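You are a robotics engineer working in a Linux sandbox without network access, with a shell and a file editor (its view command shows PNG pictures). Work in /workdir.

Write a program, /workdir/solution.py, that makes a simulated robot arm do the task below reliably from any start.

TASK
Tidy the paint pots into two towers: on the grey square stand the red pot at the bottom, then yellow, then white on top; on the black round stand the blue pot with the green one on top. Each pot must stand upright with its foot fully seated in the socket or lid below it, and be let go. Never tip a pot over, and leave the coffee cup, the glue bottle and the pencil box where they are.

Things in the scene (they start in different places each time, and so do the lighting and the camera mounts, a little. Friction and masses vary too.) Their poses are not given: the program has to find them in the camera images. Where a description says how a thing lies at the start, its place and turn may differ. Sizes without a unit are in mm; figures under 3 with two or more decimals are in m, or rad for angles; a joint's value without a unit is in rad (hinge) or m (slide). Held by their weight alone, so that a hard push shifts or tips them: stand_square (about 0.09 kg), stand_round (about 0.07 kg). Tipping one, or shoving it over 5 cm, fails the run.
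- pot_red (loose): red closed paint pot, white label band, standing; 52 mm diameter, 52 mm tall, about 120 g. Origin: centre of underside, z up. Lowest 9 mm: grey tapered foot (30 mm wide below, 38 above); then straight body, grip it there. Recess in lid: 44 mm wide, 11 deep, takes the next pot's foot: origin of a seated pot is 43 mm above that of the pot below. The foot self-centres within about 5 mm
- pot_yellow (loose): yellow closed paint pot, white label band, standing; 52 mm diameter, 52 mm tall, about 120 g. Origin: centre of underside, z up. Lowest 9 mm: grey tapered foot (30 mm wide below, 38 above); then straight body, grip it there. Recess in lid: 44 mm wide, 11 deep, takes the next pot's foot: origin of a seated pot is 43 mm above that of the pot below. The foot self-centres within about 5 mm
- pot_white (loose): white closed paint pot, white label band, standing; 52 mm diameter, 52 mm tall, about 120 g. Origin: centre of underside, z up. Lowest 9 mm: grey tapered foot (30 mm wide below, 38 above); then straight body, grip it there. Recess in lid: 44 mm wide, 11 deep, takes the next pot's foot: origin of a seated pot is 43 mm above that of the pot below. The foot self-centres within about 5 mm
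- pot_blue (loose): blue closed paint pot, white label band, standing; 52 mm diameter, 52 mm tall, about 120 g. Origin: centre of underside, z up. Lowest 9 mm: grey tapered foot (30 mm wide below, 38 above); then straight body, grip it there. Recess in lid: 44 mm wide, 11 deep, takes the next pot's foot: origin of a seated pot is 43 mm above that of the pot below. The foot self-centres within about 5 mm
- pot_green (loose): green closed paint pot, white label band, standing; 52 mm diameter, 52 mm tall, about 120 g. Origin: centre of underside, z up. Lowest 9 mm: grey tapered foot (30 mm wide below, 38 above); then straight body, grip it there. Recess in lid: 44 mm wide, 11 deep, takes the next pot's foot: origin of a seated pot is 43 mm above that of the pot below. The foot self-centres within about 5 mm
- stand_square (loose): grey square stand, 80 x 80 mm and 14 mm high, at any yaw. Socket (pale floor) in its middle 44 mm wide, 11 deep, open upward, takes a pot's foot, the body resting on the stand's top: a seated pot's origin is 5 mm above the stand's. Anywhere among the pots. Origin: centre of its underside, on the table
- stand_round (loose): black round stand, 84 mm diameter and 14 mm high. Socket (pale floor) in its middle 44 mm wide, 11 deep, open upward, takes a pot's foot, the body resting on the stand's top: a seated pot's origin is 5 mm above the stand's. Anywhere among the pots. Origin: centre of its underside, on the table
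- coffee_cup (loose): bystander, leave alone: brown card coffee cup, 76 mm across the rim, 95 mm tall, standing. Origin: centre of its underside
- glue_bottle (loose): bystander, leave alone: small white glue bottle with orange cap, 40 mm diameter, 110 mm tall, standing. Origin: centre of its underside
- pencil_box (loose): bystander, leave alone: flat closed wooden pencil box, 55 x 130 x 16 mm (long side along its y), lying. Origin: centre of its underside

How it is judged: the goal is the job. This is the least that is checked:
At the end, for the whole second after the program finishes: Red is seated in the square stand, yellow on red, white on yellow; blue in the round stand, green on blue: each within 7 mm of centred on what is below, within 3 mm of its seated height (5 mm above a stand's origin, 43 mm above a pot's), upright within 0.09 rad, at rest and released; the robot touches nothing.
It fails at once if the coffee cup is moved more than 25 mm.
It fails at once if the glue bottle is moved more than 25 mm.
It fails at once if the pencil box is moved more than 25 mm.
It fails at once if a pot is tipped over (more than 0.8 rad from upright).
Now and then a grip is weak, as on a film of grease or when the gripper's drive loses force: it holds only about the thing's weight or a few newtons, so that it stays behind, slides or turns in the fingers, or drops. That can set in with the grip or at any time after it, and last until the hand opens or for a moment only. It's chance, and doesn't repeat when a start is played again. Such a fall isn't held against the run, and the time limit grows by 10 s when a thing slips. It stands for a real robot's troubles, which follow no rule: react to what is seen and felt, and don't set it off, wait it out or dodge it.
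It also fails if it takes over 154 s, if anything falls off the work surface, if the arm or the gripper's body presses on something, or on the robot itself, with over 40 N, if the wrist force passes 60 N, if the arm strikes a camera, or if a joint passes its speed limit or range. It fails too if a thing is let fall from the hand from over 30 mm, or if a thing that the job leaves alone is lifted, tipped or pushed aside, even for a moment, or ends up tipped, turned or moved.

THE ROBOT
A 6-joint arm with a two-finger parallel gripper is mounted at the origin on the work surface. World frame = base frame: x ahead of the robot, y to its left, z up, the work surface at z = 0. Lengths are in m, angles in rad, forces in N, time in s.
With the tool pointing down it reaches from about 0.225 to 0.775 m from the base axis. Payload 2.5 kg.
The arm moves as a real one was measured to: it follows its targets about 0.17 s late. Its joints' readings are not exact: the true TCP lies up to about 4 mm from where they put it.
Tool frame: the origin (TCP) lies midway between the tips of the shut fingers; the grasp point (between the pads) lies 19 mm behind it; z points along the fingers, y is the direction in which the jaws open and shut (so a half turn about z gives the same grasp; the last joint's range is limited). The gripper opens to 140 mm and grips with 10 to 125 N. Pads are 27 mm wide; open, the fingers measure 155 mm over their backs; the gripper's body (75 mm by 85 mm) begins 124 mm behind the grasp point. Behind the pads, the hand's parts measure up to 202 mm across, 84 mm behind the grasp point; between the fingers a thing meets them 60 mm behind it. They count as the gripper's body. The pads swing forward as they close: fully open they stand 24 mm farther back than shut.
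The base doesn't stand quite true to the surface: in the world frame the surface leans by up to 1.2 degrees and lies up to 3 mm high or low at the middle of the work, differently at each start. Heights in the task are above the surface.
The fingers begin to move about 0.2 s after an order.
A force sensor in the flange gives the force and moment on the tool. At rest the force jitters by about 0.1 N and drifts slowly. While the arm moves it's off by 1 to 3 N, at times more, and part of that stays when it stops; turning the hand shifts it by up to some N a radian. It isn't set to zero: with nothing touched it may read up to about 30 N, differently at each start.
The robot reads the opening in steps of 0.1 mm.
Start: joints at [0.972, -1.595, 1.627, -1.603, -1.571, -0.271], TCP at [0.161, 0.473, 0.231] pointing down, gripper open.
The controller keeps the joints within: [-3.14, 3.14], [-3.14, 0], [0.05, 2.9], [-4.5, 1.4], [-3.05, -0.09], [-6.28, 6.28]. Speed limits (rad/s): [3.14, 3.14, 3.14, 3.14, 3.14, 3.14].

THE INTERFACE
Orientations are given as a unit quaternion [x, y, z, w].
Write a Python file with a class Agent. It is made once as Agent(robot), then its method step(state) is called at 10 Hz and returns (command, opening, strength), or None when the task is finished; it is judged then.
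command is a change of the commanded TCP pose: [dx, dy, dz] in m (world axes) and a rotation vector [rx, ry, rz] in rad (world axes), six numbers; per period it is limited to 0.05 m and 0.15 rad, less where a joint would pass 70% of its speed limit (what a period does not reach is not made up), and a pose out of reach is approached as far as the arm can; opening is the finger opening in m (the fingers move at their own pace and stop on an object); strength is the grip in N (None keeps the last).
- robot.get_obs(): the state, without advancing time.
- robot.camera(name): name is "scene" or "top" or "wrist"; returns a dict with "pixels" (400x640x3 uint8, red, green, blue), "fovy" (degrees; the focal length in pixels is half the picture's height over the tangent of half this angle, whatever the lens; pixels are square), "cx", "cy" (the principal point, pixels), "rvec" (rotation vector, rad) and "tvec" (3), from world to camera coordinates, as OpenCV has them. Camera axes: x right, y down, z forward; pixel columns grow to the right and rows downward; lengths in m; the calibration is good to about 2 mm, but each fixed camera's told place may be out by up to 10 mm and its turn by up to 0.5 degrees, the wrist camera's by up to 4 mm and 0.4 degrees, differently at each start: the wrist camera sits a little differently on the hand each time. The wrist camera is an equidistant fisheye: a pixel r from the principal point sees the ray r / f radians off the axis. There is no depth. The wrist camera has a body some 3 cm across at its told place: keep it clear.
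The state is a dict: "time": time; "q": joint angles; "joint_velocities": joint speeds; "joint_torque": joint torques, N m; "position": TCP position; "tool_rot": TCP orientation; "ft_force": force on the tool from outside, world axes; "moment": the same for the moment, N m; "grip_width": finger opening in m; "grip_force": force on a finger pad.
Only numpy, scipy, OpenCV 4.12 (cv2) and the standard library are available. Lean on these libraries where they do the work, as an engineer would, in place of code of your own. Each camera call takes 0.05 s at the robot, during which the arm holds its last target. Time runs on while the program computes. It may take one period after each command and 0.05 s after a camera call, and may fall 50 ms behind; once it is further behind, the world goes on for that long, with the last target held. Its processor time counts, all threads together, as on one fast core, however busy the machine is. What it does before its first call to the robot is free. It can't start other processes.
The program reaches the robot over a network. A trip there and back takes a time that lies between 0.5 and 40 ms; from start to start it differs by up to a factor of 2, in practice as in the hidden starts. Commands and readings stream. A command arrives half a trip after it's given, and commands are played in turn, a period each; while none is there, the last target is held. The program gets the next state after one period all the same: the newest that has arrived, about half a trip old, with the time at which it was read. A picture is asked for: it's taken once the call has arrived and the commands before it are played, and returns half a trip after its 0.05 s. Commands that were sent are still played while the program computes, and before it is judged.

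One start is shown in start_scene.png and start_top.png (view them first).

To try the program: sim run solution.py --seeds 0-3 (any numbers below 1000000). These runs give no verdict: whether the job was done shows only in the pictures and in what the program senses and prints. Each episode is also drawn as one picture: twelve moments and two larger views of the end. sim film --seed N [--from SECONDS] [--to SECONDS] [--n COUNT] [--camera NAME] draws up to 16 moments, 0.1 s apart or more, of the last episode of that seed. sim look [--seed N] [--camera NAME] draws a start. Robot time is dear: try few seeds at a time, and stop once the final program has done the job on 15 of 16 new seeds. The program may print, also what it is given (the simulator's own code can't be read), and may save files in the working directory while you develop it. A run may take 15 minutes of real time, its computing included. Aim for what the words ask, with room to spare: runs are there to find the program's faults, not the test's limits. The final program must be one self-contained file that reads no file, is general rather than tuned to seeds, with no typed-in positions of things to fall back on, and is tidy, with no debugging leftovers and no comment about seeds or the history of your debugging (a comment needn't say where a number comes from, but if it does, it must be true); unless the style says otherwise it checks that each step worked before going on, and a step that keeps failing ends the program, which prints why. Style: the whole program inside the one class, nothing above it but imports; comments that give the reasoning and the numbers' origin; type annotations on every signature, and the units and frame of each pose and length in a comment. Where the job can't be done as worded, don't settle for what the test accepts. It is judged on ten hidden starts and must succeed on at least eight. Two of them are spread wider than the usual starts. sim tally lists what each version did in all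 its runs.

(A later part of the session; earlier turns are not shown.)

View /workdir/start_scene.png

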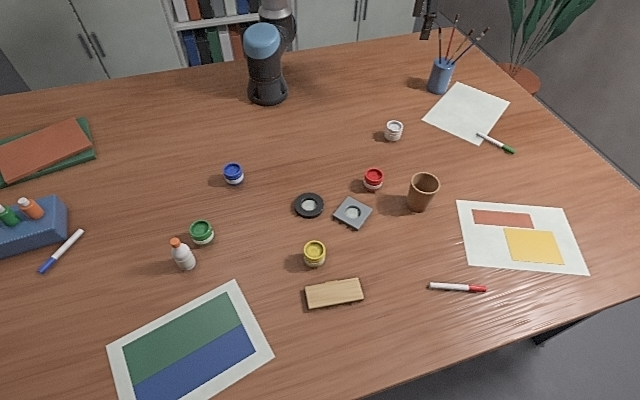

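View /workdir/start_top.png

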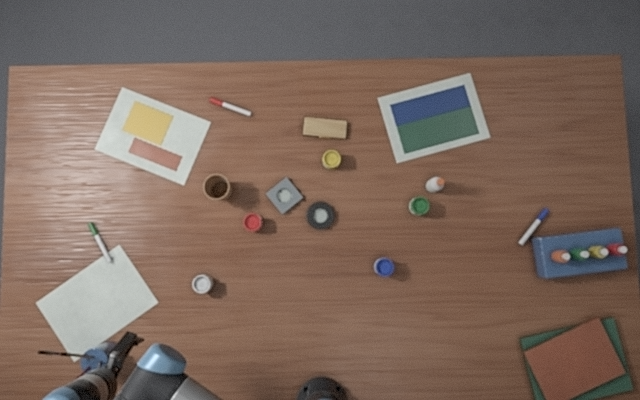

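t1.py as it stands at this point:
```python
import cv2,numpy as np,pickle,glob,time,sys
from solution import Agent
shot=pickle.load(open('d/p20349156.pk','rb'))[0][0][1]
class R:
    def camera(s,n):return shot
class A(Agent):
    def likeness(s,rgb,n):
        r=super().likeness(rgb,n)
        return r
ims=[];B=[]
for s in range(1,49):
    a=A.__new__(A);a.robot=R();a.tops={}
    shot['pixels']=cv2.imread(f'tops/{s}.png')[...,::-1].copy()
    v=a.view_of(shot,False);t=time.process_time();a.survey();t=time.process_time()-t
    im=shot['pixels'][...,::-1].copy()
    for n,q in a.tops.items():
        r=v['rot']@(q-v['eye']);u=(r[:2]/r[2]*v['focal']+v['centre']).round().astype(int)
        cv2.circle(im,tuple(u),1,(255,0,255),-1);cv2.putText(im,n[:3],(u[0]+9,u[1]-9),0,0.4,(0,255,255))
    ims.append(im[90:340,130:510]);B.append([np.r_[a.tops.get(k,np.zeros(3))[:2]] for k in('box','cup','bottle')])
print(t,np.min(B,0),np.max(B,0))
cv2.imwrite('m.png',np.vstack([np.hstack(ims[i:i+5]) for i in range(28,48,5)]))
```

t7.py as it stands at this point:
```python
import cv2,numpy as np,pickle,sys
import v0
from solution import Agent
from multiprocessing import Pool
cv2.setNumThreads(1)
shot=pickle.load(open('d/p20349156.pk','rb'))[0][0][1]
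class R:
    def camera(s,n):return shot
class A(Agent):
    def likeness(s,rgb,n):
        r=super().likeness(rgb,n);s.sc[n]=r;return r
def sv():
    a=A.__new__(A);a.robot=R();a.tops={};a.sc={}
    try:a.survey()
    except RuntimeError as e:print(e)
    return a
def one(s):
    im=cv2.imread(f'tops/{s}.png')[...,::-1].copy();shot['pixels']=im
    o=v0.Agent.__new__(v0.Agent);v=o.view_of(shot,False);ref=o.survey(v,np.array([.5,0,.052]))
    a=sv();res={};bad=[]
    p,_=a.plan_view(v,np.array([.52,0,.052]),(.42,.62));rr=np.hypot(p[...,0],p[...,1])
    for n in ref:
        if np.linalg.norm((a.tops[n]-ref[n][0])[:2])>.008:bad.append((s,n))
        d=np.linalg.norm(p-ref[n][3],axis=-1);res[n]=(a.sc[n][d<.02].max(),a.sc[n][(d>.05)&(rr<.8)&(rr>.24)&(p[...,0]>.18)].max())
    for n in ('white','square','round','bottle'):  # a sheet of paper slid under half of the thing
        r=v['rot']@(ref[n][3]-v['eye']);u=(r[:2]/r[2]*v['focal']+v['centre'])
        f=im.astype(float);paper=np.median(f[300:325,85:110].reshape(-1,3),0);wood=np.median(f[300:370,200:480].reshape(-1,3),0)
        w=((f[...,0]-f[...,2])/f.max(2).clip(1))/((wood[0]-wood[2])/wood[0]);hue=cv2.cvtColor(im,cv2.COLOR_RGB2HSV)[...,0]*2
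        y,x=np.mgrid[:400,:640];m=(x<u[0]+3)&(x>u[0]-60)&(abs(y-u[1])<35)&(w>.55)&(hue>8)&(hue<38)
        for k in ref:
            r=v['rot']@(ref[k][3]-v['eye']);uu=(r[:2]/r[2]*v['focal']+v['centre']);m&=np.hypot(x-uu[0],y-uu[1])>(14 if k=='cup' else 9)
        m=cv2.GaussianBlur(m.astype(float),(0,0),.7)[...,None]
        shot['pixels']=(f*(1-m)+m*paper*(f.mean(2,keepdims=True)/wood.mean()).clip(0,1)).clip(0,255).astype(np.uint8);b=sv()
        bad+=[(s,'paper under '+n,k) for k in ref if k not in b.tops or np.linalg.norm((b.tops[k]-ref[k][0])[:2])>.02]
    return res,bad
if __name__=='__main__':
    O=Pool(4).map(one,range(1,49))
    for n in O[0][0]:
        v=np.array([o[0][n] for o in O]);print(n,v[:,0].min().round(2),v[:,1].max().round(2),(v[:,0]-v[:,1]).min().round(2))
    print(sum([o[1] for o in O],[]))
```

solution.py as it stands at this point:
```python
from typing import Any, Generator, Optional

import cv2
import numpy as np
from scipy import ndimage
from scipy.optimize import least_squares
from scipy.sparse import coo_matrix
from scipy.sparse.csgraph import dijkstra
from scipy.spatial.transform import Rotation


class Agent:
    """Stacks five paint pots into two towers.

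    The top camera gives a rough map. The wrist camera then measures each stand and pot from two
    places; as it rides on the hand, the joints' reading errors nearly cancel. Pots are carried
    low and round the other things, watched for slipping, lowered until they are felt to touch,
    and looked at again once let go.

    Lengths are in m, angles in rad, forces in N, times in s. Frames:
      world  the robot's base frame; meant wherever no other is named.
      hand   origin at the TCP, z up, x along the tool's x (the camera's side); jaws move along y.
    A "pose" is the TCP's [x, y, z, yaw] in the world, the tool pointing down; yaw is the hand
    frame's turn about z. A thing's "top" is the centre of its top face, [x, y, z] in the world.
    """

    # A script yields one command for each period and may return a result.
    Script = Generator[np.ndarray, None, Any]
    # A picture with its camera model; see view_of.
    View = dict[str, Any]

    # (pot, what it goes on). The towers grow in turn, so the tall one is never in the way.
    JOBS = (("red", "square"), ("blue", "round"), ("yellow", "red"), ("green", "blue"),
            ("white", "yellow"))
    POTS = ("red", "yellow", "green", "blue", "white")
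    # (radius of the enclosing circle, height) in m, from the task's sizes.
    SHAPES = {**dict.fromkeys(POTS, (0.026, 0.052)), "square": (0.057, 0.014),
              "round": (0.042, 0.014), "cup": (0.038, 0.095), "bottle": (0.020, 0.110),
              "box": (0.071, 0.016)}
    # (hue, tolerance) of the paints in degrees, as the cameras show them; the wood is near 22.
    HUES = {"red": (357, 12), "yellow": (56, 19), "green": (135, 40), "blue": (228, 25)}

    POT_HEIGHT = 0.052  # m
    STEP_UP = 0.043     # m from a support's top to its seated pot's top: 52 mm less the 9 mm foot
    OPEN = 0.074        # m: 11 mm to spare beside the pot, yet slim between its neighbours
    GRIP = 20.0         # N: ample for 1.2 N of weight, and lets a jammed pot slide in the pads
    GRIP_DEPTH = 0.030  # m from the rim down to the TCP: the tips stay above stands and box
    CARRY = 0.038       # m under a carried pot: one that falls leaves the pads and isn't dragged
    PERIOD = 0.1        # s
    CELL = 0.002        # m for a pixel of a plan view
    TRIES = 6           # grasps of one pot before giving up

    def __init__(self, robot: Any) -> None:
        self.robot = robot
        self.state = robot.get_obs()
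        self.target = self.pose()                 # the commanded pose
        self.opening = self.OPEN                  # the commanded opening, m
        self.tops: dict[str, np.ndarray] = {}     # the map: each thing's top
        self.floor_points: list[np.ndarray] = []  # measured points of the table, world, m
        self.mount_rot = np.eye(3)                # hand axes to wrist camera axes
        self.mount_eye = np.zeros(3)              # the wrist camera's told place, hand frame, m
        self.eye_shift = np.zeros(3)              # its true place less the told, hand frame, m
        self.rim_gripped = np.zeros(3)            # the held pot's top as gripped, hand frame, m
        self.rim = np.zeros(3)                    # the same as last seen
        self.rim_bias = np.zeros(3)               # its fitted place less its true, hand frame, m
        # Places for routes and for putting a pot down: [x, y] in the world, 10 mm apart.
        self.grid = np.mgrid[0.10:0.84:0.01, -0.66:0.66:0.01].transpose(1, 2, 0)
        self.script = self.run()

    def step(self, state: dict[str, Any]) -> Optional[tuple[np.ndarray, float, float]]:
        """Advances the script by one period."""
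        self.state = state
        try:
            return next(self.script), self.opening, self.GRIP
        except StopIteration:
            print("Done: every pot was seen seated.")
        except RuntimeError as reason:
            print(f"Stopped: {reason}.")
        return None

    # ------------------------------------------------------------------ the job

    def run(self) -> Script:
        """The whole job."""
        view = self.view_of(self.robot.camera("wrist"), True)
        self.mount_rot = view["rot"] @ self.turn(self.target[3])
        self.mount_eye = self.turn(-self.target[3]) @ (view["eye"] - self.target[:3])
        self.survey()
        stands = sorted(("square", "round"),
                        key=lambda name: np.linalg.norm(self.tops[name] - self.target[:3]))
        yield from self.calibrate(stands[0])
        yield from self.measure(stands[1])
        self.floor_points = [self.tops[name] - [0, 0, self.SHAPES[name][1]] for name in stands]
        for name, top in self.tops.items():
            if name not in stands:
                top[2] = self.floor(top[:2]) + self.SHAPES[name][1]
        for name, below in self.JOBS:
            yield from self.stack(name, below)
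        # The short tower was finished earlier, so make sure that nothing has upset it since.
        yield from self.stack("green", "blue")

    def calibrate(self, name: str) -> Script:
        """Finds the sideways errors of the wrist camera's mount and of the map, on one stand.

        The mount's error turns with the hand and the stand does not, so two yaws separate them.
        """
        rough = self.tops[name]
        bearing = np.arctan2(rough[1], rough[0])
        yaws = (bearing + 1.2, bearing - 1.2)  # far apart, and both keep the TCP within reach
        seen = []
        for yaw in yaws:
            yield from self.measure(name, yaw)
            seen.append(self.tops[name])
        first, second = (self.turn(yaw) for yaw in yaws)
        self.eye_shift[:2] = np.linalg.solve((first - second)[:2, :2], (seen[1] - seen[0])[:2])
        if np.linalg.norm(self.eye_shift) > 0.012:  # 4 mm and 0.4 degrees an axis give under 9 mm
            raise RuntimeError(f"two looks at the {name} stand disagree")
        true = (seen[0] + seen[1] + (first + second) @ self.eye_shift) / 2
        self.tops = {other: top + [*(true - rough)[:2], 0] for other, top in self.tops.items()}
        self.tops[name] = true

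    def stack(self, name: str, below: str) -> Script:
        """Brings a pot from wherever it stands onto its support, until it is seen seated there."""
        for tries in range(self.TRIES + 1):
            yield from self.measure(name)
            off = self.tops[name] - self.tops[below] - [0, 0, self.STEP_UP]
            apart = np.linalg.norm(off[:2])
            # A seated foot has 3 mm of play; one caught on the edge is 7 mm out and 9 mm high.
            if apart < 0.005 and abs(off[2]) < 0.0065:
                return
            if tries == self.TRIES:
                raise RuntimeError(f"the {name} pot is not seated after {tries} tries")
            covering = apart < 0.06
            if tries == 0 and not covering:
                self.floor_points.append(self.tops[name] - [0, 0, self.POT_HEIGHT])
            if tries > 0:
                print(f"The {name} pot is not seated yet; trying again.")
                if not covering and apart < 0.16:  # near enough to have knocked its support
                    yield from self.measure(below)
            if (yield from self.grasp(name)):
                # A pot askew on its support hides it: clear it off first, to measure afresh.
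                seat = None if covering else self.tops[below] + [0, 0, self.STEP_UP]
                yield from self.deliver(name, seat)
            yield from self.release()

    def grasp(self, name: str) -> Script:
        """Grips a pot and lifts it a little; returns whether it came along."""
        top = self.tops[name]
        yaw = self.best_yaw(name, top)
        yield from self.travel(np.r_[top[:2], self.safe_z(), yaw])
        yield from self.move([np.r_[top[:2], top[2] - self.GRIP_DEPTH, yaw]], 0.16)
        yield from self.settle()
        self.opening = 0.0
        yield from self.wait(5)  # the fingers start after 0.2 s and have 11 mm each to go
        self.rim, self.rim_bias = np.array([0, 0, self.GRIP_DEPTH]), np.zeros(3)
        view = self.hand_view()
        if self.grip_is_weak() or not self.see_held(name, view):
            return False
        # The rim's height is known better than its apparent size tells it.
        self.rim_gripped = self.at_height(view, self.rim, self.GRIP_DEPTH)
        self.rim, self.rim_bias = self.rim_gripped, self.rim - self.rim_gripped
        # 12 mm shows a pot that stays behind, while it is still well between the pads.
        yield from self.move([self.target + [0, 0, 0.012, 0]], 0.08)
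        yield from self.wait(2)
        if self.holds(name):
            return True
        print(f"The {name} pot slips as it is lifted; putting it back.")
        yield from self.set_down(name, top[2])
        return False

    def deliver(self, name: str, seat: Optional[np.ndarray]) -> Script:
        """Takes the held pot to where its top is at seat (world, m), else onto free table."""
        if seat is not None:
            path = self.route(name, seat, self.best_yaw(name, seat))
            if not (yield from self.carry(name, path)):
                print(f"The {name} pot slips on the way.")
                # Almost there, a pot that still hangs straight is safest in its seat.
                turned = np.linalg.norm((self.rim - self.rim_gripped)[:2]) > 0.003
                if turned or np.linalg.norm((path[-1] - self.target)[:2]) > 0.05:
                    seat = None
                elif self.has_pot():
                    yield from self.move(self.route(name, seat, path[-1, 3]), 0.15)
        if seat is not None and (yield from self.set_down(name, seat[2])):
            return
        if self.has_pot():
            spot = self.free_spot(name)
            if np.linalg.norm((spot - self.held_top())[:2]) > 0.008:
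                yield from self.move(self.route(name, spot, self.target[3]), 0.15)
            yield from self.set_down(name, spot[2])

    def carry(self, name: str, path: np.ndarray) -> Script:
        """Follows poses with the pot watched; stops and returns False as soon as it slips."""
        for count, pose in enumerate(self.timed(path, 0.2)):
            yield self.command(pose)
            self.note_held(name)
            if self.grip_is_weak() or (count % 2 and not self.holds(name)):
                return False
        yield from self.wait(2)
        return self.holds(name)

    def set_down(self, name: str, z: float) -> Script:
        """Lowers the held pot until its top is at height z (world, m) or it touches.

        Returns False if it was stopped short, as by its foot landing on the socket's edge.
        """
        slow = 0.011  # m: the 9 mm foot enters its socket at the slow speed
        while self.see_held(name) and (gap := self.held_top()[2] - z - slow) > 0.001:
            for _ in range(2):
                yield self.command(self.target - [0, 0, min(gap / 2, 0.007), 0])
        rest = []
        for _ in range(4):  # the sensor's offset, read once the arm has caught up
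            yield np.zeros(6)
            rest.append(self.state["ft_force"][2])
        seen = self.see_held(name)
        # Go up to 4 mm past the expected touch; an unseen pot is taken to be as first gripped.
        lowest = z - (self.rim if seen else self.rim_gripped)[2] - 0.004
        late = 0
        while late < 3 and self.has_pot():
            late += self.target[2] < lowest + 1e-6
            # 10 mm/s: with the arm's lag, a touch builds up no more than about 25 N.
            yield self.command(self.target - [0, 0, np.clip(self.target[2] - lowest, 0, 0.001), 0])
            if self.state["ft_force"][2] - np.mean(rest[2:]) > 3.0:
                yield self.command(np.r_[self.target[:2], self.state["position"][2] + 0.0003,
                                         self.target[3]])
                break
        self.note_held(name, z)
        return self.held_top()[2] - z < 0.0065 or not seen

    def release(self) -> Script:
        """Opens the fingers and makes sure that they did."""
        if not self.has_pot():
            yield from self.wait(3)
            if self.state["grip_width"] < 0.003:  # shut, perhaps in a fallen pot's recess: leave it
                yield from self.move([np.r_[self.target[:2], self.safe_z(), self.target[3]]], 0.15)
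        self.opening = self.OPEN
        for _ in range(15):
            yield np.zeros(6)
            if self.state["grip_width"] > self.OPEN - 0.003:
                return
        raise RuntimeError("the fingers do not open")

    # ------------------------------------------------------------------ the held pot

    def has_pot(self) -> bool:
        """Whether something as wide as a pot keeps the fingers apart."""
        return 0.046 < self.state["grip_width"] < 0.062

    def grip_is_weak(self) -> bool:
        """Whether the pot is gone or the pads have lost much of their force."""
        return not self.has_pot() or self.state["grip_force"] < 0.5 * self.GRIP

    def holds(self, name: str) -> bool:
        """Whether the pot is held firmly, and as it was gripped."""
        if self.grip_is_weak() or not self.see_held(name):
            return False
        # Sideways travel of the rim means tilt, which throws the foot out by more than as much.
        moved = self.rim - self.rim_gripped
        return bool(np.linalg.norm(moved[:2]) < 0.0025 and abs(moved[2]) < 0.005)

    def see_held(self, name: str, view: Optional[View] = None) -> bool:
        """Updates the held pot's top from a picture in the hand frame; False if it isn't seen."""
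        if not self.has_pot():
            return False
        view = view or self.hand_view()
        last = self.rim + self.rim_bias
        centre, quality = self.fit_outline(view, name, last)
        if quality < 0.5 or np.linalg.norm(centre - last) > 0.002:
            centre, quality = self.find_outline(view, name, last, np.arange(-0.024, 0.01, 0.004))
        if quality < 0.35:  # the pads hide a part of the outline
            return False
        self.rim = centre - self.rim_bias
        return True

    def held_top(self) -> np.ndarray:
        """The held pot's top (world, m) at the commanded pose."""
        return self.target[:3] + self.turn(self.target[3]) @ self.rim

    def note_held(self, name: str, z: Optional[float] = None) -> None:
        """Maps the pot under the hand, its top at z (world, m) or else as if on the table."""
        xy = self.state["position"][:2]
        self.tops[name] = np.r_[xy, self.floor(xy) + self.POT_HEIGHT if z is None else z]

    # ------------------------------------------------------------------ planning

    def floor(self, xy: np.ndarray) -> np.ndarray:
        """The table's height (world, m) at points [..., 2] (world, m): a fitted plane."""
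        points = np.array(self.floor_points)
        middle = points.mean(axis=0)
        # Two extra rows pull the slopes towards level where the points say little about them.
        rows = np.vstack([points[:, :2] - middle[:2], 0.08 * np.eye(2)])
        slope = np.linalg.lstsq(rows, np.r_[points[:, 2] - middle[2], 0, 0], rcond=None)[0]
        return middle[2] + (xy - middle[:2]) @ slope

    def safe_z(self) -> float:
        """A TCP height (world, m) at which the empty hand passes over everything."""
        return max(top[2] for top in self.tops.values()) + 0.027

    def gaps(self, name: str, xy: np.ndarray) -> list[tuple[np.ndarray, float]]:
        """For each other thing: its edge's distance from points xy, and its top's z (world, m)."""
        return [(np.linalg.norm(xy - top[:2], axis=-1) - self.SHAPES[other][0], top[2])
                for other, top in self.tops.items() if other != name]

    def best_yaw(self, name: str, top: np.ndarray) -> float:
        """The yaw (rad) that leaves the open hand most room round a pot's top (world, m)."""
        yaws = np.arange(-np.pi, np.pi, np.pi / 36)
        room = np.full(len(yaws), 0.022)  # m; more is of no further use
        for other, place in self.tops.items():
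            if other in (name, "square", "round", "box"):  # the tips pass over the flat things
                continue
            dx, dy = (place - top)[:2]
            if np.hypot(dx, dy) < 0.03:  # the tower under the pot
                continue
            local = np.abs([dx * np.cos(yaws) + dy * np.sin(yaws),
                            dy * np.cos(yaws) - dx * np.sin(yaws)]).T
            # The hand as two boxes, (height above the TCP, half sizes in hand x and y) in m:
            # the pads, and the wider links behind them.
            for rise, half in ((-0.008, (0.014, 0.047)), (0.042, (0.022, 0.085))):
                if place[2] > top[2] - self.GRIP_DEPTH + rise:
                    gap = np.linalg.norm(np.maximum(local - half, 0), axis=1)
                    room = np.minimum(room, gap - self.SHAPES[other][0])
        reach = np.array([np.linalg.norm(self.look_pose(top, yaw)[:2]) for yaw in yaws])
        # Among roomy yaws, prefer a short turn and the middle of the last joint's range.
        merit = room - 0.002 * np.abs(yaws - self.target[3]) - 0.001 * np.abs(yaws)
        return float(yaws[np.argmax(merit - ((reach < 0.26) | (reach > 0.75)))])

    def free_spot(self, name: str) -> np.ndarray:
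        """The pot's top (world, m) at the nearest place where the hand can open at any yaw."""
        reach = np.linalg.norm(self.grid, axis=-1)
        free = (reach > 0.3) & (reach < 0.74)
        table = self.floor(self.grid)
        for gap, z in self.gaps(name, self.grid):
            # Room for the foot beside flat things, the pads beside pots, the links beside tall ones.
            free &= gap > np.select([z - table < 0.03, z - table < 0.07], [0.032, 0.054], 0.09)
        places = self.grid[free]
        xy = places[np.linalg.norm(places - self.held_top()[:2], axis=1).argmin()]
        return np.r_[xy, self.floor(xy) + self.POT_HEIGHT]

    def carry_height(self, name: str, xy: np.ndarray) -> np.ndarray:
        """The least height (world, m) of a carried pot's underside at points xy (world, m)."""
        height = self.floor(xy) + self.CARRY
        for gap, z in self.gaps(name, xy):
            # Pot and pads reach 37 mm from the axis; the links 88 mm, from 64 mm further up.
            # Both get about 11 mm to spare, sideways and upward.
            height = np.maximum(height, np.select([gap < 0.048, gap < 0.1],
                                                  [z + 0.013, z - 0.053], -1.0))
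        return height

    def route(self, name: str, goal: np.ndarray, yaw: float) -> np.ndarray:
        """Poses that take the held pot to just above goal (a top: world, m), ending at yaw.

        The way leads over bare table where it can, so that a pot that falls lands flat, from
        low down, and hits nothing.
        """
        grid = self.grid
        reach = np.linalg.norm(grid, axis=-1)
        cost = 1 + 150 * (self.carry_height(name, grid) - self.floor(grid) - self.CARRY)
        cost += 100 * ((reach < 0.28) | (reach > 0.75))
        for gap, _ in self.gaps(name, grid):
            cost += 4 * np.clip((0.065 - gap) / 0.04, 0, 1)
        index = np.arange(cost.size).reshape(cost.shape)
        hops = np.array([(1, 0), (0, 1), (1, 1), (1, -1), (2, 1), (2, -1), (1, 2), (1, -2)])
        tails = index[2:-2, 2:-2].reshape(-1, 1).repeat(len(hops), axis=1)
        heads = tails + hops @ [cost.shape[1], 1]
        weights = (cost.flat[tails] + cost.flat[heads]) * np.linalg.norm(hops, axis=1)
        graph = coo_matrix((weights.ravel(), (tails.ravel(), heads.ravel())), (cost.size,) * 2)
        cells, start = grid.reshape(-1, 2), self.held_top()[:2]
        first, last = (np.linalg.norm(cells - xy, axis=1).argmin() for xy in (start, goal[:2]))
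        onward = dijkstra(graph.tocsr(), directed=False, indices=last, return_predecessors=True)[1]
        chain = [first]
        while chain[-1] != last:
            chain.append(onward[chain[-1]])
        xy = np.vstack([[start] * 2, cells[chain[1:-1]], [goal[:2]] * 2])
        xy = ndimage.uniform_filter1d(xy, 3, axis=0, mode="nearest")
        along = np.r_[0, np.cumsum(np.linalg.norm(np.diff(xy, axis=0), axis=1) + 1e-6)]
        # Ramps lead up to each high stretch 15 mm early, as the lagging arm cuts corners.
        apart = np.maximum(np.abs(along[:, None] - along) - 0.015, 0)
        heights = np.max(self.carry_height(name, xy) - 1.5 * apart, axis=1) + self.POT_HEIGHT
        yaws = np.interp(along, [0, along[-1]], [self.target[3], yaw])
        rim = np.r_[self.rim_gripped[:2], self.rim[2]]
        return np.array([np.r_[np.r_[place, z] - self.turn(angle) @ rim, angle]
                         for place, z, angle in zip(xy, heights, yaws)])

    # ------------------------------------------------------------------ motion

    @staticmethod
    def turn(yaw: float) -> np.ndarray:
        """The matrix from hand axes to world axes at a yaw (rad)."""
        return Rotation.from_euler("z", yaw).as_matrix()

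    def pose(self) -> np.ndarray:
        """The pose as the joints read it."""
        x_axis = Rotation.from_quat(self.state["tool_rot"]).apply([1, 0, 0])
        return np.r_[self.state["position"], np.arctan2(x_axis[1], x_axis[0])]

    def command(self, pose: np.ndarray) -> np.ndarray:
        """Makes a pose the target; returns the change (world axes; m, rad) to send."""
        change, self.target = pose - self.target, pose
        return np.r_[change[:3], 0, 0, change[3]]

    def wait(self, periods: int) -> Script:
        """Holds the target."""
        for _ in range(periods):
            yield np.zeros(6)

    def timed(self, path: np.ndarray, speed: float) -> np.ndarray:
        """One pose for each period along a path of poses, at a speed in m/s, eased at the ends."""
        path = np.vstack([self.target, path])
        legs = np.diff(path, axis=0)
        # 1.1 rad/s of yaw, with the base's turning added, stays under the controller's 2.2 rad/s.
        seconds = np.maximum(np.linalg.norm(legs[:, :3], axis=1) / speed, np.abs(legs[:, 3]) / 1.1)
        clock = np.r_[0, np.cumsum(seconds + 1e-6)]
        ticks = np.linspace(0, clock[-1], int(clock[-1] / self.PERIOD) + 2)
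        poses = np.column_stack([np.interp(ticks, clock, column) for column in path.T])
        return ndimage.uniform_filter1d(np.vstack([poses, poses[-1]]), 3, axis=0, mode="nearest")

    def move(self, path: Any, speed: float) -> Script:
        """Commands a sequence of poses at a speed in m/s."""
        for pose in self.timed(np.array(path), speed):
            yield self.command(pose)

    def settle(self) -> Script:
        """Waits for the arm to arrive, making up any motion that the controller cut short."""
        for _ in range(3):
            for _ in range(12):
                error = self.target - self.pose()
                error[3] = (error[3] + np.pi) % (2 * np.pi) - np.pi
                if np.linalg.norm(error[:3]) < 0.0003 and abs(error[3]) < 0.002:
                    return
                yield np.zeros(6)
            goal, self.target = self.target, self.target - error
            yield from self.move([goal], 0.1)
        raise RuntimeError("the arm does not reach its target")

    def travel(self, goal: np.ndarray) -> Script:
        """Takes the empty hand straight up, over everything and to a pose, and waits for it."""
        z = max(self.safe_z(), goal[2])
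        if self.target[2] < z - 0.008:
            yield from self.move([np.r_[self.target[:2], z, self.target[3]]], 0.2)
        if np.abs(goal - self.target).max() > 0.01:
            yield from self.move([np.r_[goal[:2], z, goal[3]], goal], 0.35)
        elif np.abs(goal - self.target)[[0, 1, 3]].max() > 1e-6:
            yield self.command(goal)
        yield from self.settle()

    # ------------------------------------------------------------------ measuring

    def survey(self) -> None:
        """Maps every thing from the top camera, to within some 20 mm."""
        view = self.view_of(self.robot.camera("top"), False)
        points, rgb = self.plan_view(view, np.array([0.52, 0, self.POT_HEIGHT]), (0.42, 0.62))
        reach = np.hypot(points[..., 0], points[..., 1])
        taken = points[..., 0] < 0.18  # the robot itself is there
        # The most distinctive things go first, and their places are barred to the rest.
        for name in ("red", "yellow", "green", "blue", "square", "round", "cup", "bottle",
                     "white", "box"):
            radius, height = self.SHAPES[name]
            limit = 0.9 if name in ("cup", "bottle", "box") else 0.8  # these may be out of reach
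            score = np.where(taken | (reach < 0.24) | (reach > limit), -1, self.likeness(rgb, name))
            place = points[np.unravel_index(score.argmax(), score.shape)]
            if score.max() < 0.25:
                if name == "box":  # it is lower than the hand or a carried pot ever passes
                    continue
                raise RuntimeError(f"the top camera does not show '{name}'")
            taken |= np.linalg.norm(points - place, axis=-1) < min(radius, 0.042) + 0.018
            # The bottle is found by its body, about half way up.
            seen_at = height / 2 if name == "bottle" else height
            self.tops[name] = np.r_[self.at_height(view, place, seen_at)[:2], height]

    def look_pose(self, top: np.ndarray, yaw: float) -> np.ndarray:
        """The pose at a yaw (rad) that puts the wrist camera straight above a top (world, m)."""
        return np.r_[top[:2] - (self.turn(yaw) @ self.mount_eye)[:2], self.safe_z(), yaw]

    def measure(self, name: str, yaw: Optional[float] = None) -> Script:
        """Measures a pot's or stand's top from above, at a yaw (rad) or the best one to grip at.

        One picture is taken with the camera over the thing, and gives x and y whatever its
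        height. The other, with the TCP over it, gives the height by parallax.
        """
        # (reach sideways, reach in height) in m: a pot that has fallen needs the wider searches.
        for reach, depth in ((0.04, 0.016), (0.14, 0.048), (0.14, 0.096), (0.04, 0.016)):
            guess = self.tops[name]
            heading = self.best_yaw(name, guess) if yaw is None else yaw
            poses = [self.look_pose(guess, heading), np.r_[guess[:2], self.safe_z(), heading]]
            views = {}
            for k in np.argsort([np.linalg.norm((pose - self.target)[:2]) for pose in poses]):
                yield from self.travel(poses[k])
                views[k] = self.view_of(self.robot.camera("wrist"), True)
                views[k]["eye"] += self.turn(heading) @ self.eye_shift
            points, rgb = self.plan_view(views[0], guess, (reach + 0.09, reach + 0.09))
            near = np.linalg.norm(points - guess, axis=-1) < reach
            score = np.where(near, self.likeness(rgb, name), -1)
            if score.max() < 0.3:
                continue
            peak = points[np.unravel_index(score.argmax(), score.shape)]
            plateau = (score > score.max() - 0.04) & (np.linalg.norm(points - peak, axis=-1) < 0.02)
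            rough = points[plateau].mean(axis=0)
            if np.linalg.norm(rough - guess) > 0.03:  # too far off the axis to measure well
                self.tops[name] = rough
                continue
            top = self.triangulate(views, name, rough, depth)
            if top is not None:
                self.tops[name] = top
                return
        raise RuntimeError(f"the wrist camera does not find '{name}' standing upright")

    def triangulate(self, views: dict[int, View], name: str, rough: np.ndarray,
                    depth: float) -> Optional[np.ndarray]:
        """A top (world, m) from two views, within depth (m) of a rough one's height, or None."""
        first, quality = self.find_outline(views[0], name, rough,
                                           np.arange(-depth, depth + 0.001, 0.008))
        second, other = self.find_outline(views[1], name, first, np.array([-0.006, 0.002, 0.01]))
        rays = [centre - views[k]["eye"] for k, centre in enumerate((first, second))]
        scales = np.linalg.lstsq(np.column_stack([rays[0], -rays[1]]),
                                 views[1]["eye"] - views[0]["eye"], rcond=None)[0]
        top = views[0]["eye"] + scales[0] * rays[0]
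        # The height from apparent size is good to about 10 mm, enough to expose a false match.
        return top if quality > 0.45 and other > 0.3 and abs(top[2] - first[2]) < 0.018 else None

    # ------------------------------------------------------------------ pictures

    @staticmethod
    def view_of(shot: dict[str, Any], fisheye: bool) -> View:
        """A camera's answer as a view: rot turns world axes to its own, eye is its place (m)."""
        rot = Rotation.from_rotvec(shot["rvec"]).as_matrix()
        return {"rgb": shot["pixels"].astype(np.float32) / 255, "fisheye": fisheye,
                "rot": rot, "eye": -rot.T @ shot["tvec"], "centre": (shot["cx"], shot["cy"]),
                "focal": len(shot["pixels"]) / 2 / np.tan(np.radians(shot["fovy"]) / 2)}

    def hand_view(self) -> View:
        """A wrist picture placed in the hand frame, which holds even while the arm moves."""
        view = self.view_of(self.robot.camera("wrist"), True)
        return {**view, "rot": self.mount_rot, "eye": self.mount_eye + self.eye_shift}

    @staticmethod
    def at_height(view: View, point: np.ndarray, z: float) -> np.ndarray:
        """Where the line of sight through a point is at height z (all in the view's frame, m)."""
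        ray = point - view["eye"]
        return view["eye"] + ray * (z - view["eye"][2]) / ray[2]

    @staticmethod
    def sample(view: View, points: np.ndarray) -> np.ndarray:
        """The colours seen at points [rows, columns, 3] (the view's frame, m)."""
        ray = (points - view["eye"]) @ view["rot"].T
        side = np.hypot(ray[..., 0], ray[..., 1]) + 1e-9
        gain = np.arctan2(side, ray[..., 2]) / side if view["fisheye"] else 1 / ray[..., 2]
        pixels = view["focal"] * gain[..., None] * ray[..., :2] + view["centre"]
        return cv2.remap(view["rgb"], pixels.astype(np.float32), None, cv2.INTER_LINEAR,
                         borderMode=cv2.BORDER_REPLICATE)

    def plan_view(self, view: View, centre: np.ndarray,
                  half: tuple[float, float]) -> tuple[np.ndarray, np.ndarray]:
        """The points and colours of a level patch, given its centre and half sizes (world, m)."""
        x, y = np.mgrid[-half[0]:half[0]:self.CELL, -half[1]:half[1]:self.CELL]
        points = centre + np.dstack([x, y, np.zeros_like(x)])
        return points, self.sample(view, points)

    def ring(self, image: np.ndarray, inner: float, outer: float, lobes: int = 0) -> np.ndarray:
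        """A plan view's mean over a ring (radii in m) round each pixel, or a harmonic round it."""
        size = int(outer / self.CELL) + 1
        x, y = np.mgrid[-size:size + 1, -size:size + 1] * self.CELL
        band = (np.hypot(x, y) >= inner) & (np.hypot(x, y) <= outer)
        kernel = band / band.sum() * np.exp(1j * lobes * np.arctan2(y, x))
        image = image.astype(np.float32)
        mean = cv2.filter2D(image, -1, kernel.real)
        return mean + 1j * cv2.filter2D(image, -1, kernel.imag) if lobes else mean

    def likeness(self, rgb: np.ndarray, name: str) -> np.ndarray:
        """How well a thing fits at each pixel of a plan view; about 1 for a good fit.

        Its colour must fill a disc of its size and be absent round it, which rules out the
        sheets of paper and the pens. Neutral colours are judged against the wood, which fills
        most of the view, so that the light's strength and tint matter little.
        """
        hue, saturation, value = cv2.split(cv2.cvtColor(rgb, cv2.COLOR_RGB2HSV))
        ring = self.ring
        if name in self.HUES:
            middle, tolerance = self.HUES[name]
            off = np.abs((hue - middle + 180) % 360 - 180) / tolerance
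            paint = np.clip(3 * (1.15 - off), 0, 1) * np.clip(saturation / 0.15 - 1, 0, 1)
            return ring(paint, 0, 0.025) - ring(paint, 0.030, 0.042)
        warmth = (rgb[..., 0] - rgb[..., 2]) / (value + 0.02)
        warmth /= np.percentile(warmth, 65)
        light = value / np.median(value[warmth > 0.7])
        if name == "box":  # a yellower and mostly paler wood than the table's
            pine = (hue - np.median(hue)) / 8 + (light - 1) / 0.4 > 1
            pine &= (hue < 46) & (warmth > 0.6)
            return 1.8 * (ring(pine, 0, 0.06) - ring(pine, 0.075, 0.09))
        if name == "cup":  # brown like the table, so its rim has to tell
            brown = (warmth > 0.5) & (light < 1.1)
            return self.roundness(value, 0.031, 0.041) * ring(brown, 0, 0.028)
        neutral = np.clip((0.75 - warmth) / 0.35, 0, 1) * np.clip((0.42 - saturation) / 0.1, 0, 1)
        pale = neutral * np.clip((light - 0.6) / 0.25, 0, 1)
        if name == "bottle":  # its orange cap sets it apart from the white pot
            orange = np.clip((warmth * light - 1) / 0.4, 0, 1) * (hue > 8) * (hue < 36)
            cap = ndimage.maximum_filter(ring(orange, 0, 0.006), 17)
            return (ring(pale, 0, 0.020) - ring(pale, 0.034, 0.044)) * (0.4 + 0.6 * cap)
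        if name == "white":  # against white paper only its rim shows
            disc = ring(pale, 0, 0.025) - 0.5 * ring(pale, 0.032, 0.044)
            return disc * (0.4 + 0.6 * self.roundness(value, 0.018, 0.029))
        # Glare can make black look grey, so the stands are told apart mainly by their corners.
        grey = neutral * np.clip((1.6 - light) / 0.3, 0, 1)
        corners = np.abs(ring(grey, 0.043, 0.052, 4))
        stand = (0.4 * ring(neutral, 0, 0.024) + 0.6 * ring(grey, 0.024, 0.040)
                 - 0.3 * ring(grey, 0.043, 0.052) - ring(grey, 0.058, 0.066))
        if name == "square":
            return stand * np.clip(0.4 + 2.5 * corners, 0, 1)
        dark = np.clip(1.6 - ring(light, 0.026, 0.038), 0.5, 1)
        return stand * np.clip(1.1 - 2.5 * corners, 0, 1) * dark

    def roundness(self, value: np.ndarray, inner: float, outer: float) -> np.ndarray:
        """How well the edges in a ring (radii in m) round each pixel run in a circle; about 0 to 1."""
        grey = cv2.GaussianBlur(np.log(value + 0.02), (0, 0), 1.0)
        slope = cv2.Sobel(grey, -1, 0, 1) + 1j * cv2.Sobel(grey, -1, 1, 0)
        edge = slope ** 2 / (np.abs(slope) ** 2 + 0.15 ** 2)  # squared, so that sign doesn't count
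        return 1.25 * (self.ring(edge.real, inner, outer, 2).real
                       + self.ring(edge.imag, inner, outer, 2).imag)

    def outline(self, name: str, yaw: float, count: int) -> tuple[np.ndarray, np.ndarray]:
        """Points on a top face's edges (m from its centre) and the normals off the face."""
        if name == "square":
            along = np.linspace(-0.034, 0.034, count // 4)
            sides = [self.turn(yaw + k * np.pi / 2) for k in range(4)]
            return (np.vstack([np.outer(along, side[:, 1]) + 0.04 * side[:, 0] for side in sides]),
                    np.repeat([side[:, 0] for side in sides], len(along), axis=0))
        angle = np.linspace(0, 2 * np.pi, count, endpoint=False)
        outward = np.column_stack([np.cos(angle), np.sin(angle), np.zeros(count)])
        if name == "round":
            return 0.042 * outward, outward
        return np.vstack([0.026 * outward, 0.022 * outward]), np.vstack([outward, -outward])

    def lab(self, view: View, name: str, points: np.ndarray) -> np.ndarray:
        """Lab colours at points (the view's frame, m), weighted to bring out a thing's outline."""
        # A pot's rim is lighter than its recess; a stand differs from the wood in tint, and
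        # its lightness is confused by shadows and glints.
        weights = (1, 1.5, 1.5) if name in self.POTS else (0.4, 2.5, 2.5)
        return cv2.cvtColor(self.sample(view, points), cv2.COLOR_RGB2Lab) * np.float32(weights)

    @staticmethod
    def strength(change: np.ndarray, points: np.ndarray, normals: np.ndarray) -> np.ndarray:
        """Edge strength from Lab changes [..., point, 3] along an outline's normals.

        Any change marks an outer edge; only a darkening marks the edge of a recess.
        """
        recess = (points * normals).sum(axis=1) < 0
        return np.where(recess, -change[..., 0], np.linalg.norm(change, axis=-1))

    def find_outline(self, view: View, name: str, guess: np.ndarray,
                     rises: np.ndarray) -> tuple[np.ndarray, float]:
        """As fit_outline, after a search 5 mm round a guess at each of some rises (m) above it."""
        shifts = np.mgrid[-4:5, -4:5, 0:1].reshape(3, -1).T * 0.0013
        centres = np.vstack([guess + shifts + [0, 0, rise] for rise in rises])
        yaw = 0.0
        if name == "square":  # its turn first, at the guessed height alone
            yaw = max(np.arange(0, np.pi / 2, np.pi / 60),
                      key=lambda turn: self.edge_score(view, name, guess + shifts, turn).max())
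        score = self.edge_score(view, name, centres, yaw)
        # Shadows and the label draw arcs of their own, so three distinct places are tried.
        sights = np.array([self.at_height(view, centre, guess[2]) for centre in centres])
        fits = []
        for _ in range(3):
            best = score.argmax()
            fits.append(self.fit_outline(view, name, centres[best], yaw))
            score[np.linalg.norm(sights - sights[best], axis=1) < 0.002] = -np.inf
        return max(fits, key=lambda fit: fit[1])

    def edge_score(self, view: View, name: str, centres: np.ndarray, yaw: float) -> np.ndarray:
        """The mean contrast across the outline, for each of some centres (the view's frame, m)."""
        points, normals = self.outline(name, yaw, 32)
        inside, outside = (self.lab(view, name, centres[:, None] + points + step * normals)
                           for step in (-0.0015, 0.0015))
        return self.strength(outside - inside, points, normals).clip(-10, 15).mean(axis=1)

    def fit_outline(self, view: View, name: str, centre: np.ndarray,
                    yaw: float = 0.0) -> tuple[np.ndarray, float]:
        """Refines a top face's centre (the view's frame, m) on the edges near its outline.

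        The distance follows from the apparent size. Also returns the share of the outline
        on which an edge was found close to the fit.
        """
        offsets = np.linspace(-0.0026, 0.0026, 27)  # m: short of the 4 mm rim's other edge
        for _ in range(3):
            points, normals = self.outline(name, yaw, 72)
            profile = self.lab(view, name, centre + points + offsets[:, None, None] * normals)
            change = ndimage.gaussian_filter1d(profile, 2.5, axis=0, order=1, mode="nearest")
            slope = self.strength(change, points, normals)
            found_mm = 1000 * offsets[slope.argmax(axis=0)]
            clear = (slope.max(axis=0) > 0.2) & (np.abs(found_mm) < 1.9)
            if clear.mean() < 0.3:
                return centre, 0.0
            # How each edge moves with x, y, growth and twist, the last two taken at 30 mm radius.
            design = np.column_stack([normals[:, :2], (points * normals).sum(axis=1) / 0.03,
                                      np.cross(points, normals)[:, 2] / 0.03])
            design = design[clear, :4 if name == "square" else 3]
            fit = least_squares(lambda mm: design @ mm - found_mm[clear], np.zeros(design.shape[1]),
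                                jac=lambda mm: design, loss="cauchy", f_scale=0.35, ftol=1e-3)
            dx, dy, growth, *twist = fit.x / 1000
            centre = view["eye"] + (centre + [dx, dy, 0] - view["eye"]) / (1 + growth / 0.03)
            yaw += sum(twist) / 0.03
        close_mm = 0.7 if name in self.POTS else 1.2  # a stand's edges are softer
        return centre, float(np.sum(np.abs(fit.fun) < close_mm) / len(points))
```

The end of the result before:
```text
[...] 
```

```bash
cd /workdir; python3 - <<'E'
s=open('solution.py').read()
i=s.index('        if name == "bottle":  # its');j=s.index("    def roundness(")
s=s[:i]+'''        if name == "bottle":
            return ring(pale, 0, 0.020) - 1.5 * ring(pale, 0.034, 0.044)
        # Paper is neutral too, so the white pot's rim and the stands' sockets have to show.
        socket = 0.4 + 0.6 * self.roundness(value, 0.018, 0.029)
        if name == "white":
            return (ring(pale, 0, 0.025) - 0.5 * ring(pale, 0.032, 0.044)) * socket
        stand = (ring(neutral, 0, 0.040) - 0.5 * ring(neutral, 0.058, 0.066)) * socket
        # Glare can make black look grey, so corners count as well as lightness.
        corners = np.abs(ring(neutral, 0.043, 0.052, 4))
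        dark = np.clip(1.6 - ring(light, 0.026, 0.038), 0, 1)
        if name == "square":
            return stand * np.clip(0.7 + 1.5 * corners, 0, 1)
        return stand * np.clip(1.1 - 1.5 * corners, 0.7, 1) * (0.3 + 0.7 * dark)

'''+s[j:]
s=s.replace('''"square", "round", "cup", "bottle",
                     "white", "box")''','''"white", "round", "square", "cup",
                     "bottle", "box")''')
open('solution.py','w').write(s)
t=open('t7.py').read()
t=t.replace("res[n]=(a.sc[n][d<.02].max(),a.sc[n][(d>.05)&(rr<.8)&(rr>.24)&(p[...,0]>.18)].max())","m=np.where((d>.05)&(rr<.8)&(rr>.24)&(p[...,0]>.18)&~tk,a.sc[n],-1);res[n]=(a.sc[n][d<.02].max(),m.max(),*p.reshape(-1,3)[m.argmax()][:2]);tk|=d<.055")
t=t.replace("    for n in ref:\n        if np","    tk=rr<0\n    for n in [k for k in a.tops if k!='box']:\n        if np").replace("(v[:,0]-v[:,1]).min().round(2))","(v[:,0]-v[:,1]).min().round(2),v[(v[:,0]-v[:,1]).argmin()].round(2),(v[:,0]-v[:,1]).argmin()+1)").replace("'round','bottle'):  #","'round'):  #")
open('t7.py','w').write(t)
E
python3 t7.py
```

```text
red 0.81 0.09 0.8 [ 0.81  0.01  0.63 -0.16] 6
yellow 0.89 0.37 0.61 [ 0.97  0.36  0.77 -0.06] 18
green 0.68 0.43 0.37 [ 0.73  0.35  0.74 -0.25] 19
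blue 0.8 0.74 0.12 [ 0.8   0.68  0.42 -0.62] 21
white 0.8 0.75 0.09 [0.8  0.71 0.6  0.08] 22
round 0.72 0.53 0.21 [0.72 0.51 0.45 0.07] 34
square 0.64 0.37 0.31 [ 0.64  0.34  0.74 -0.28] 29
cup 0.92 0.59 0.38 [0.92 0.54 0.69 0.2 ] 22
bottle 0.81 0.72 0.18 [ 0.9   0.72  0.43 -0.62] 9
[(2, 'paper under white', 'square'), (2, 'paper under white', 'round'), (2, 'paper under white', 'white'), (3, 'paper under white', 'square'), (3, 'paper under white', 'round'), (3, 'paper under white', 'white'), (5, 'paper under white', 'square'), (5, 'paper under white', 'round'), (5, 'paper under white', 'white'), (5, 'paper under square', 'square'), (5, 'paper under square', 'round'), (5, 'paper under square', 'white'), (7, 'paper under white', 'white'), (7, 'paper under white', 'bottle'), (8, 'paper under white', 'square'), (8, 'paper under white', 'round'), (8, 'paper under white', 'white'), (9, 'paper under white', 'square'), (9, 'paper under white', 'round'), (9, 'paper under white', 'white'), (9, 'paper under square', 'square'), (9, 'paper under square', 'round'), (9, 'paper under square', 'white'), (10, 'paper under white', 'square'), (10, 'paper under white', 'round'), (10, 'paper under white', 'white'), (11, 'paper under white', 'square'), (11, 'paper under white', 'round'), (11, 'paper under white', 'white'), (12, 'paper under white', 'square'), (12, 'paper under white', 'round'), (12, 'paper under white', 'white'), (13, 'paper under white', 'square'), (13, 'paper under white', 'round'), (13, 'paper under white', 'white'), (14, 'paper under white', 'square'), (14, 'paper under white', 'round'), (15, 'paper under white', 'square'), (15, 'paper under white', 'round'), (15, 'paper under white', 'white'), (16, 'paper under white', 'square'), (16, 'paper under white', 'round'), (16, 'paper under white', 'white'), (17, 'paper under square', 'square'), (17, 'paper under square', 'round'), (17, 'paper under square', 'white'), (18, 'paper under white', 'square'), (18, 'paper under white',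 'round'), (18, 'paper under white', 'white'), (19, 'paper under white', 'square'), (19, 'paper under white', 'round'), (19, 'paper under white', 'white'), (20, 'paper under white', 'square'), (20, 'paper under white', 'round'), (20, 'paper under white', 'white'), (20, 'paper under square', 'square'), (20, 'paper under square', 'round'), (20, 'paper under square', 'white'), (21, 'paper under white', 'square'), (21, 'paper under white', 'round'), (21, 'paper under white', 'white'), (22, 'paper under white', 'square'), (22, 'paper under white', 'round'), (22, 'paper under white', 'white'), (23, 'paper under white', 'square'), (23, 'paper under white', 'round'), (23, 'paper under white', 'white'), (23, 'paper under round', 'white'), (23, 'paper under round', 'bottle'), (24, 'paper under white', 'square'), (24, 'paper under white', 'round'), (24, 'paper under white', 'white'), (25, 'paper under white', 'square'), (25, 'paper under white', 'round'), (26, 'paper under white', 'bottle'), (27, 'paper under white', 'square'), (27, 'paper under white', 'round'), (27, 'paper under white', 'white'), (27, 'paper under white', 'bottle'), (29, 'paper under white', 'square'), (29, 'paper under white', 'round'), (29, 'paper under white', 'white'), (31, 'paper under white', 'square'), (31, 'paper under white', 'round'), (31, 'paper under white', 'white'), (32, 'paper under white', 'square'), (32, 'paper under white', 'round'), (32, 'paper under white', 'white'), (32, 'paper under square', 'bottle'), (33, 'paper under white', 'white'), (33, 'paper under white', 'bottle'), (34, 'paper under square', 'white'), (34, 'paper under square', 'bottle'), (35, 'paper under white', 'square'), (35, 'paper under white', 'round'), (35, 'paper under white', 'white'), (35, 'paper under square', 'bottle'), (36, 'paper under square', 'white'), (36, 'paper under square', 'bottle'), (37, 'paper under white', 'white'), (37, 'paper under white', 'bottle'), (38, 'paper under white', 'square'), (38, 'paper under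 white', 'round'), (38, 'paper under white', 'white'), (39, 'paper under white', 'square'), (39, 'paper under white', 'round'), (39, 'paper under white', 'white'), (40, 'paper under white', 'square'), (40, 'paper under white', 'round'), (40, 'paper under white', 'white'), (41, 'paper under white', 'square'), (41, 'paper under white', 'round'), (41, 'paper under white', 'white'), (41, 'paper under square', 'square'), (41, 'paper under square', 'round'), (41, 'paper under square', 'white'), (41, 'paper under round', 'bottle'), (42, 'paper under white', 'square'), (42, 'paper under white', 'round'), (42, 'paper under white', 'white'), (43, 'paper under white', 'square'), (43, 'paper under white', 'round'), (43, 'paper under white', 'white'), (44, 'paper under white', 'square'), (44, 'paper under white', 'round'), (44, 'paper under white', 'white'), (45, 'paper under white', 'square'), (45, 'paper under white', 'round'), (45, 'paper under white', 'white'), (45, 'paper under square', 'square'), (45, 'paper under square', 'round'), (45, 'paper under square', 'white'), (46, 'paper under white', 'square'), (46, 'paper under white', 'round'), (46, 'paper under white', 'white'), (47, 'paper under white', 'square'), (47, 'paper under white', 'round'), (47, 'paper under white', 'white'), (48, 'paper under white', 'square'), (48, 'paper under white', 'round'), (48, 'paper under white', 'white')]
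```

```bash
cd /workdir; python3 - <<'E'
s=open('solution.py').read()
s=s.replace('''"white", "round", "square", "cup",
                     "bottle", "box")''','''"round", "square", "white", "cup",
                     "bottle", "box")''')
s=s.replace('''        neutral = np.clip((0.75 - warmth) / 0.35, 0, 1) * np.clip((0.42 - saturation) / 0.1, 0, 1)
''','''        neutral = np.clip((0.75 - np.abs(warmth)) / 0.35, 0, 1)
        neutral *= np.clip((0.42 - saturation) / 0.1, 0, 1)
''')
s=s.replace('''        # Paper is neutral too, so the white pot's rim and the stands' sockets have to show.
        socket = 0.4 + 0.6 * self.roundness(value, 0.018, 0.029)
''','')
s=s.replace('''        ring = self.ring
        if name in self.HUES:''','''        ring = self.ring
        socket = 0.4 + 0.6 * self.roundness(value, 0.018, 0.029)  # every pot and stand has one
        if name in self.HUES:''')
s=s.replace("return ring(paint, 0, 0.025) - ring(paint, 0.030, 0.042)","return (ring(paint, 0, 0.025) - ring(paint, 0.030, 0.042)) * socket")
s=s.replace("stand = (ring(neutral, 0, 0.040) - 0.5 * ring(neutral, 0.058, 0.066)) * socket","stand = (ring(neutral, 0.028, 0.040) - 0.5 * ring(neutral, 0.058, 0.066)) * socket\n        stand *= ring(neutral, 0, 0.02)")
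s=s.replace("(0.42, 0.62))","(0.38, 0.58))")
open('solution.py','w').write(s)
E
sed -i 's/(.42,.62)/(.38,.58)/' t7.py; python3 t7.py
```

```text
red 0.56 0.04 0.56 [ 0.56  0.    0.64 -0.14] 6
yellow 0.74 0.22 0.66 [ 0.83  0.17  0.79 -0.05] 45
green 0.55 0.24 0.37 [ 0.59  0.22  0.74 -0.28] 37
blue 0.58 0.26 0.5 [0.76 0.26 0.19 0.51] 27
round 0.57 0.5 0.1 [0.57 0.47 0.45 0.07] 34
square 0.64 0.36 0.29 [ 0.64  0.35  0.74 -0.28] 29
white 0.8 0.69 0.21 [ 0.88  0.66  0.63 -0.32] 33
cup 0.92 0.59 0.38 [0.92 0.54 0.69 0.2 ] 22
bottle 0.81 0.71 0.16 [ 0.87  0.71  0.46 -0.58] 5
[(3, 'paper under white', 'white'), (3, 'paper under white', 'bottle'), (5, 'paper under square', 'white'), (5, 'paper under square', 'bottle'), (7, 'paper under white', 'white'), (7, 'paper under white', 'bottle'), (14, 'paper under white', 'square'), (14, 'paper under white', 'round'), (17, 'paper under square', 'white'), (17, 'paper under square', 'bottle'), (20, 'paper under white', 'white'), (20, 'paper under white', 'bottle'), (23, 'paper under white', 'white'), (23, 'paper under white', 'bottle'), (23, 'paper under round', 'white'), (23, 'paper under round', 'bottle'), (24, 'paper under white', 'white'), (24, 'paper under white', 'bottle'), (26, 'paper under white', 'bottle'), (27, 'paper under white', 'bottle'), (29, 'paper under white', 'white'), (29, 'paper under white', 'bottle'), (31, 'paper under white', 'white'), (31, 'paper under white', 'bottle'), (32, 'paper under white', 'white'), (32, 'paper under white', 'bottle'), (32, 'paper under square', 'bottle'), (33, 'paper under white', 'white'), (33, 'paper under white', 'bottle'), (34, 'paper under square', 'white'), (34, 'paper under square', 'bottle'), (35, 'paper under square', 'bottle'), (36, 'paper under square', 'white'), (36, 'paper under square', 'bottle'), (37, 'paper under white', 'white'), (37, 'paper under white', 'bottle'), (39, 'paper under white', 'white'), (39, 'paper under white', 'bottle'), (40, 'paper under white', 'white'),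 (40, 'paper under white', 'bottle'), (41, 'paper under white', 'white'), (41, 'paper under white', 'bottle'), (41, 'paper under square', 'white'), (41, 'paper under square', 'bottle'), (41, 'paper under round', 'bottle'), (44, 'paper under white', 'white'), (44, 'paper under white', 'bottle'), (45, 'paper under white', 'white'), (45, 'paper under white', 'bottle'), (46, 'paper under white', 'white'), (46, 'paper under white', 'bottle'), (47, 'paper under white', 'white'), (47, 'paper under white', 'bottle')]
```

```bash
cd /workdir; python3 - <<'E'
s=open('solution.py').read()
s=s.replace("np.clip(1.1 - 1.5 * corners, 0.7, 1) * (0.3 + 0.7 * dark)","np.clip(1.1 - 2.5 * corners, 0.4, 1) * (0.2 + 0.8 * dark)")
s=s.replace("(ring(pale, 0, 0.025) - 0.5 * ring(pale, 0.032, 0.044)) * socket","(ring(pale, 0, 0.025) ** 3 - 0.4 * ring(pale, 0.032, 0.044)) * socket")
s=s.replace("(0.38, 0.58))","(0.40, 0.62))")
s=s.replace("        taken = points[..., 0] < 0.18  # the robot itself is there\n","        # Leave out the robot's own side, and the view's border, where no ring fits.\n        taken = (points[..., 0] < 0.18) | (np.abs(points[..., 1]) > 0.56)\n")
open('solution.py','w').write(s)
E
sed -i 's/(.38,.58)/(.40,.62)/; s/tk=rr<0/tk=abs(p[...,1])>.56/' t7.py; python3 t7.py; python3 t1.py
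```

```text
red 0.56 0.02 0.56 [ 0.56  0.    0.64 -0.14] 6
yellow 0.74 0.22 0.66 [ 0.83  0.17  0.79 -0.05] 45
green 0.55 0.24 0.37 [ 0.59  0.22  0.74 -0.28] 37
blue 0.58 0.26 0.5 [0.76 0.26 0.19 0.51] 27
round 0.57 0.47 0.13 [0.57 0.44 0.45 0.06] 34
square 0.64 0.36 0.29 [ 0.64  0.35  0.74 -0.28] 29
white 0.78 0.48 0.32 [0.78 0.46 0.34 0.5 ] 38
cup 0.92 0.59 0.38 [0.92 0.54 0.69 0.2 ] 22
bottle 0.81 0.58 0.28 [ 0.86  0.58  0.71 -0.25] 22
[(17, 'paper under square', 'white'), (26, 'paper under white', 'bottle'), (27, 'paper under white', 'bottle'), (32, 'paper under square', 'bottle'), (35, 'paper under square', 'bottle'), (41, 'paper under round', 'bottle')]
1.601089291000008 [[ 0.71034238 -0.09461475]
 [ 0.54101403  0.20640284]
 [ 0.53780368 -0.35126177]] [[ 0.82912819  0.1183805 ]
 [ 0.71973594  0.40260841]
 [ 0.64159555 -0.22950592]]
```

```bash
cd /workdir; cat > t8.py <<'E'
import cv2,numpy as np,pickle
from t7 import *
V=[]
for s in range(1,49):
    shot['pixels']=cv2.imread(f'tops/{s}.png')[...,::-1].copy();a=sv();v=a.view_of(shot,False)
    p,_=a.plan_view(v,np.array([.52,0,.052]),(.40,.62))
    at=lambda n,k:a.sc[n][np.linalg.norm((p-a.tops[k])[...,:2],axis=-1)<.03].max()
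    V.append([at('round','round'),at('round','square'),at('round','white'),at('square','square'),at('square','round'),at('square','white')])
V=np.array(V);print(V.min(0),V.max(0),V[33])
E
python3 t8.py
```

```text
[0.5712639  0.371732   0.11010147 0.64220697 0.39988473 0.11669942] [0.93613464 0.4736765  0.20247467 0.805235   0.65942496 0.19283682] [0.5712639  0.4392857  0.11010147 0.71667165 0.39988473 0.11669942]
```

```bash
cd /workdir; python3 - <<'E'
s=open('solution.py').read()
s=s.replace("        stand *= ring(neutral, 0, 0.02)\n","        stand *= ring(neutral, 0, 0.02)\n        # Shape and shade are judged at a stand's very middle, where its corners show best.\n        stand *= stand > 0.93 * ndimage.maximum_filter(stand, 15)\n")
open('s2.py','w').write(s)
E
sed 's/from solution/from s2/' t7.py > t7b.py; sed 's/from t7 /from t7b /' t8.py > t8b.py; python3 t8b.py; python3 t7b.py
```

```text
[0.5712639  0.2482144  0.11010147 0.64220697 0.39988473 0.11669942] [0.93613464 0.38037738 0.20247467 0.805235   0.65942496 0.19283682] [0.5712639  0.35218728 0.11010147 0.71667165 0.39988473 0.11669942]
red 0.56 0.02 0.56 [ 0.56  0.    0.64 -0.14] 6
yellow 0.74 0.22 0.66 [ 0.83  0.17  0.79 -0.05] 45
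green 0.55 0.24 0.37 [ 0.59  0.22  0.74 -0.28] 37
blue 0.58 0.26 0.5 [0.76 0.26 0.19 0.51] 27
round 0.57 0.38 0.22 [0.57 0.35 0.44 0.07] 34
square 0.64 0.36 0.29 [ 0.64  0.35  0.74 -0.28] 29
white 0.78 0.48 0.32 [0.78 0.46 0.34 0.5 ] 38
cup 0.92 0.59 0.38 [0.92 0.54 0.69 0.2 ] 22
bottle 0.81 0.58 0.28 [ 0.86  0.58  0.71 -0.25] 22
[(17, 'paper under square', 'white'), (26, 'paper under white', 'bottle'), (27, 'paper under white', 'bottle'), (32, 'paper under square', 'bottle'), (35, 'paper under square', 'bottle'), (41, 'paper under round', 'bottle')]
```

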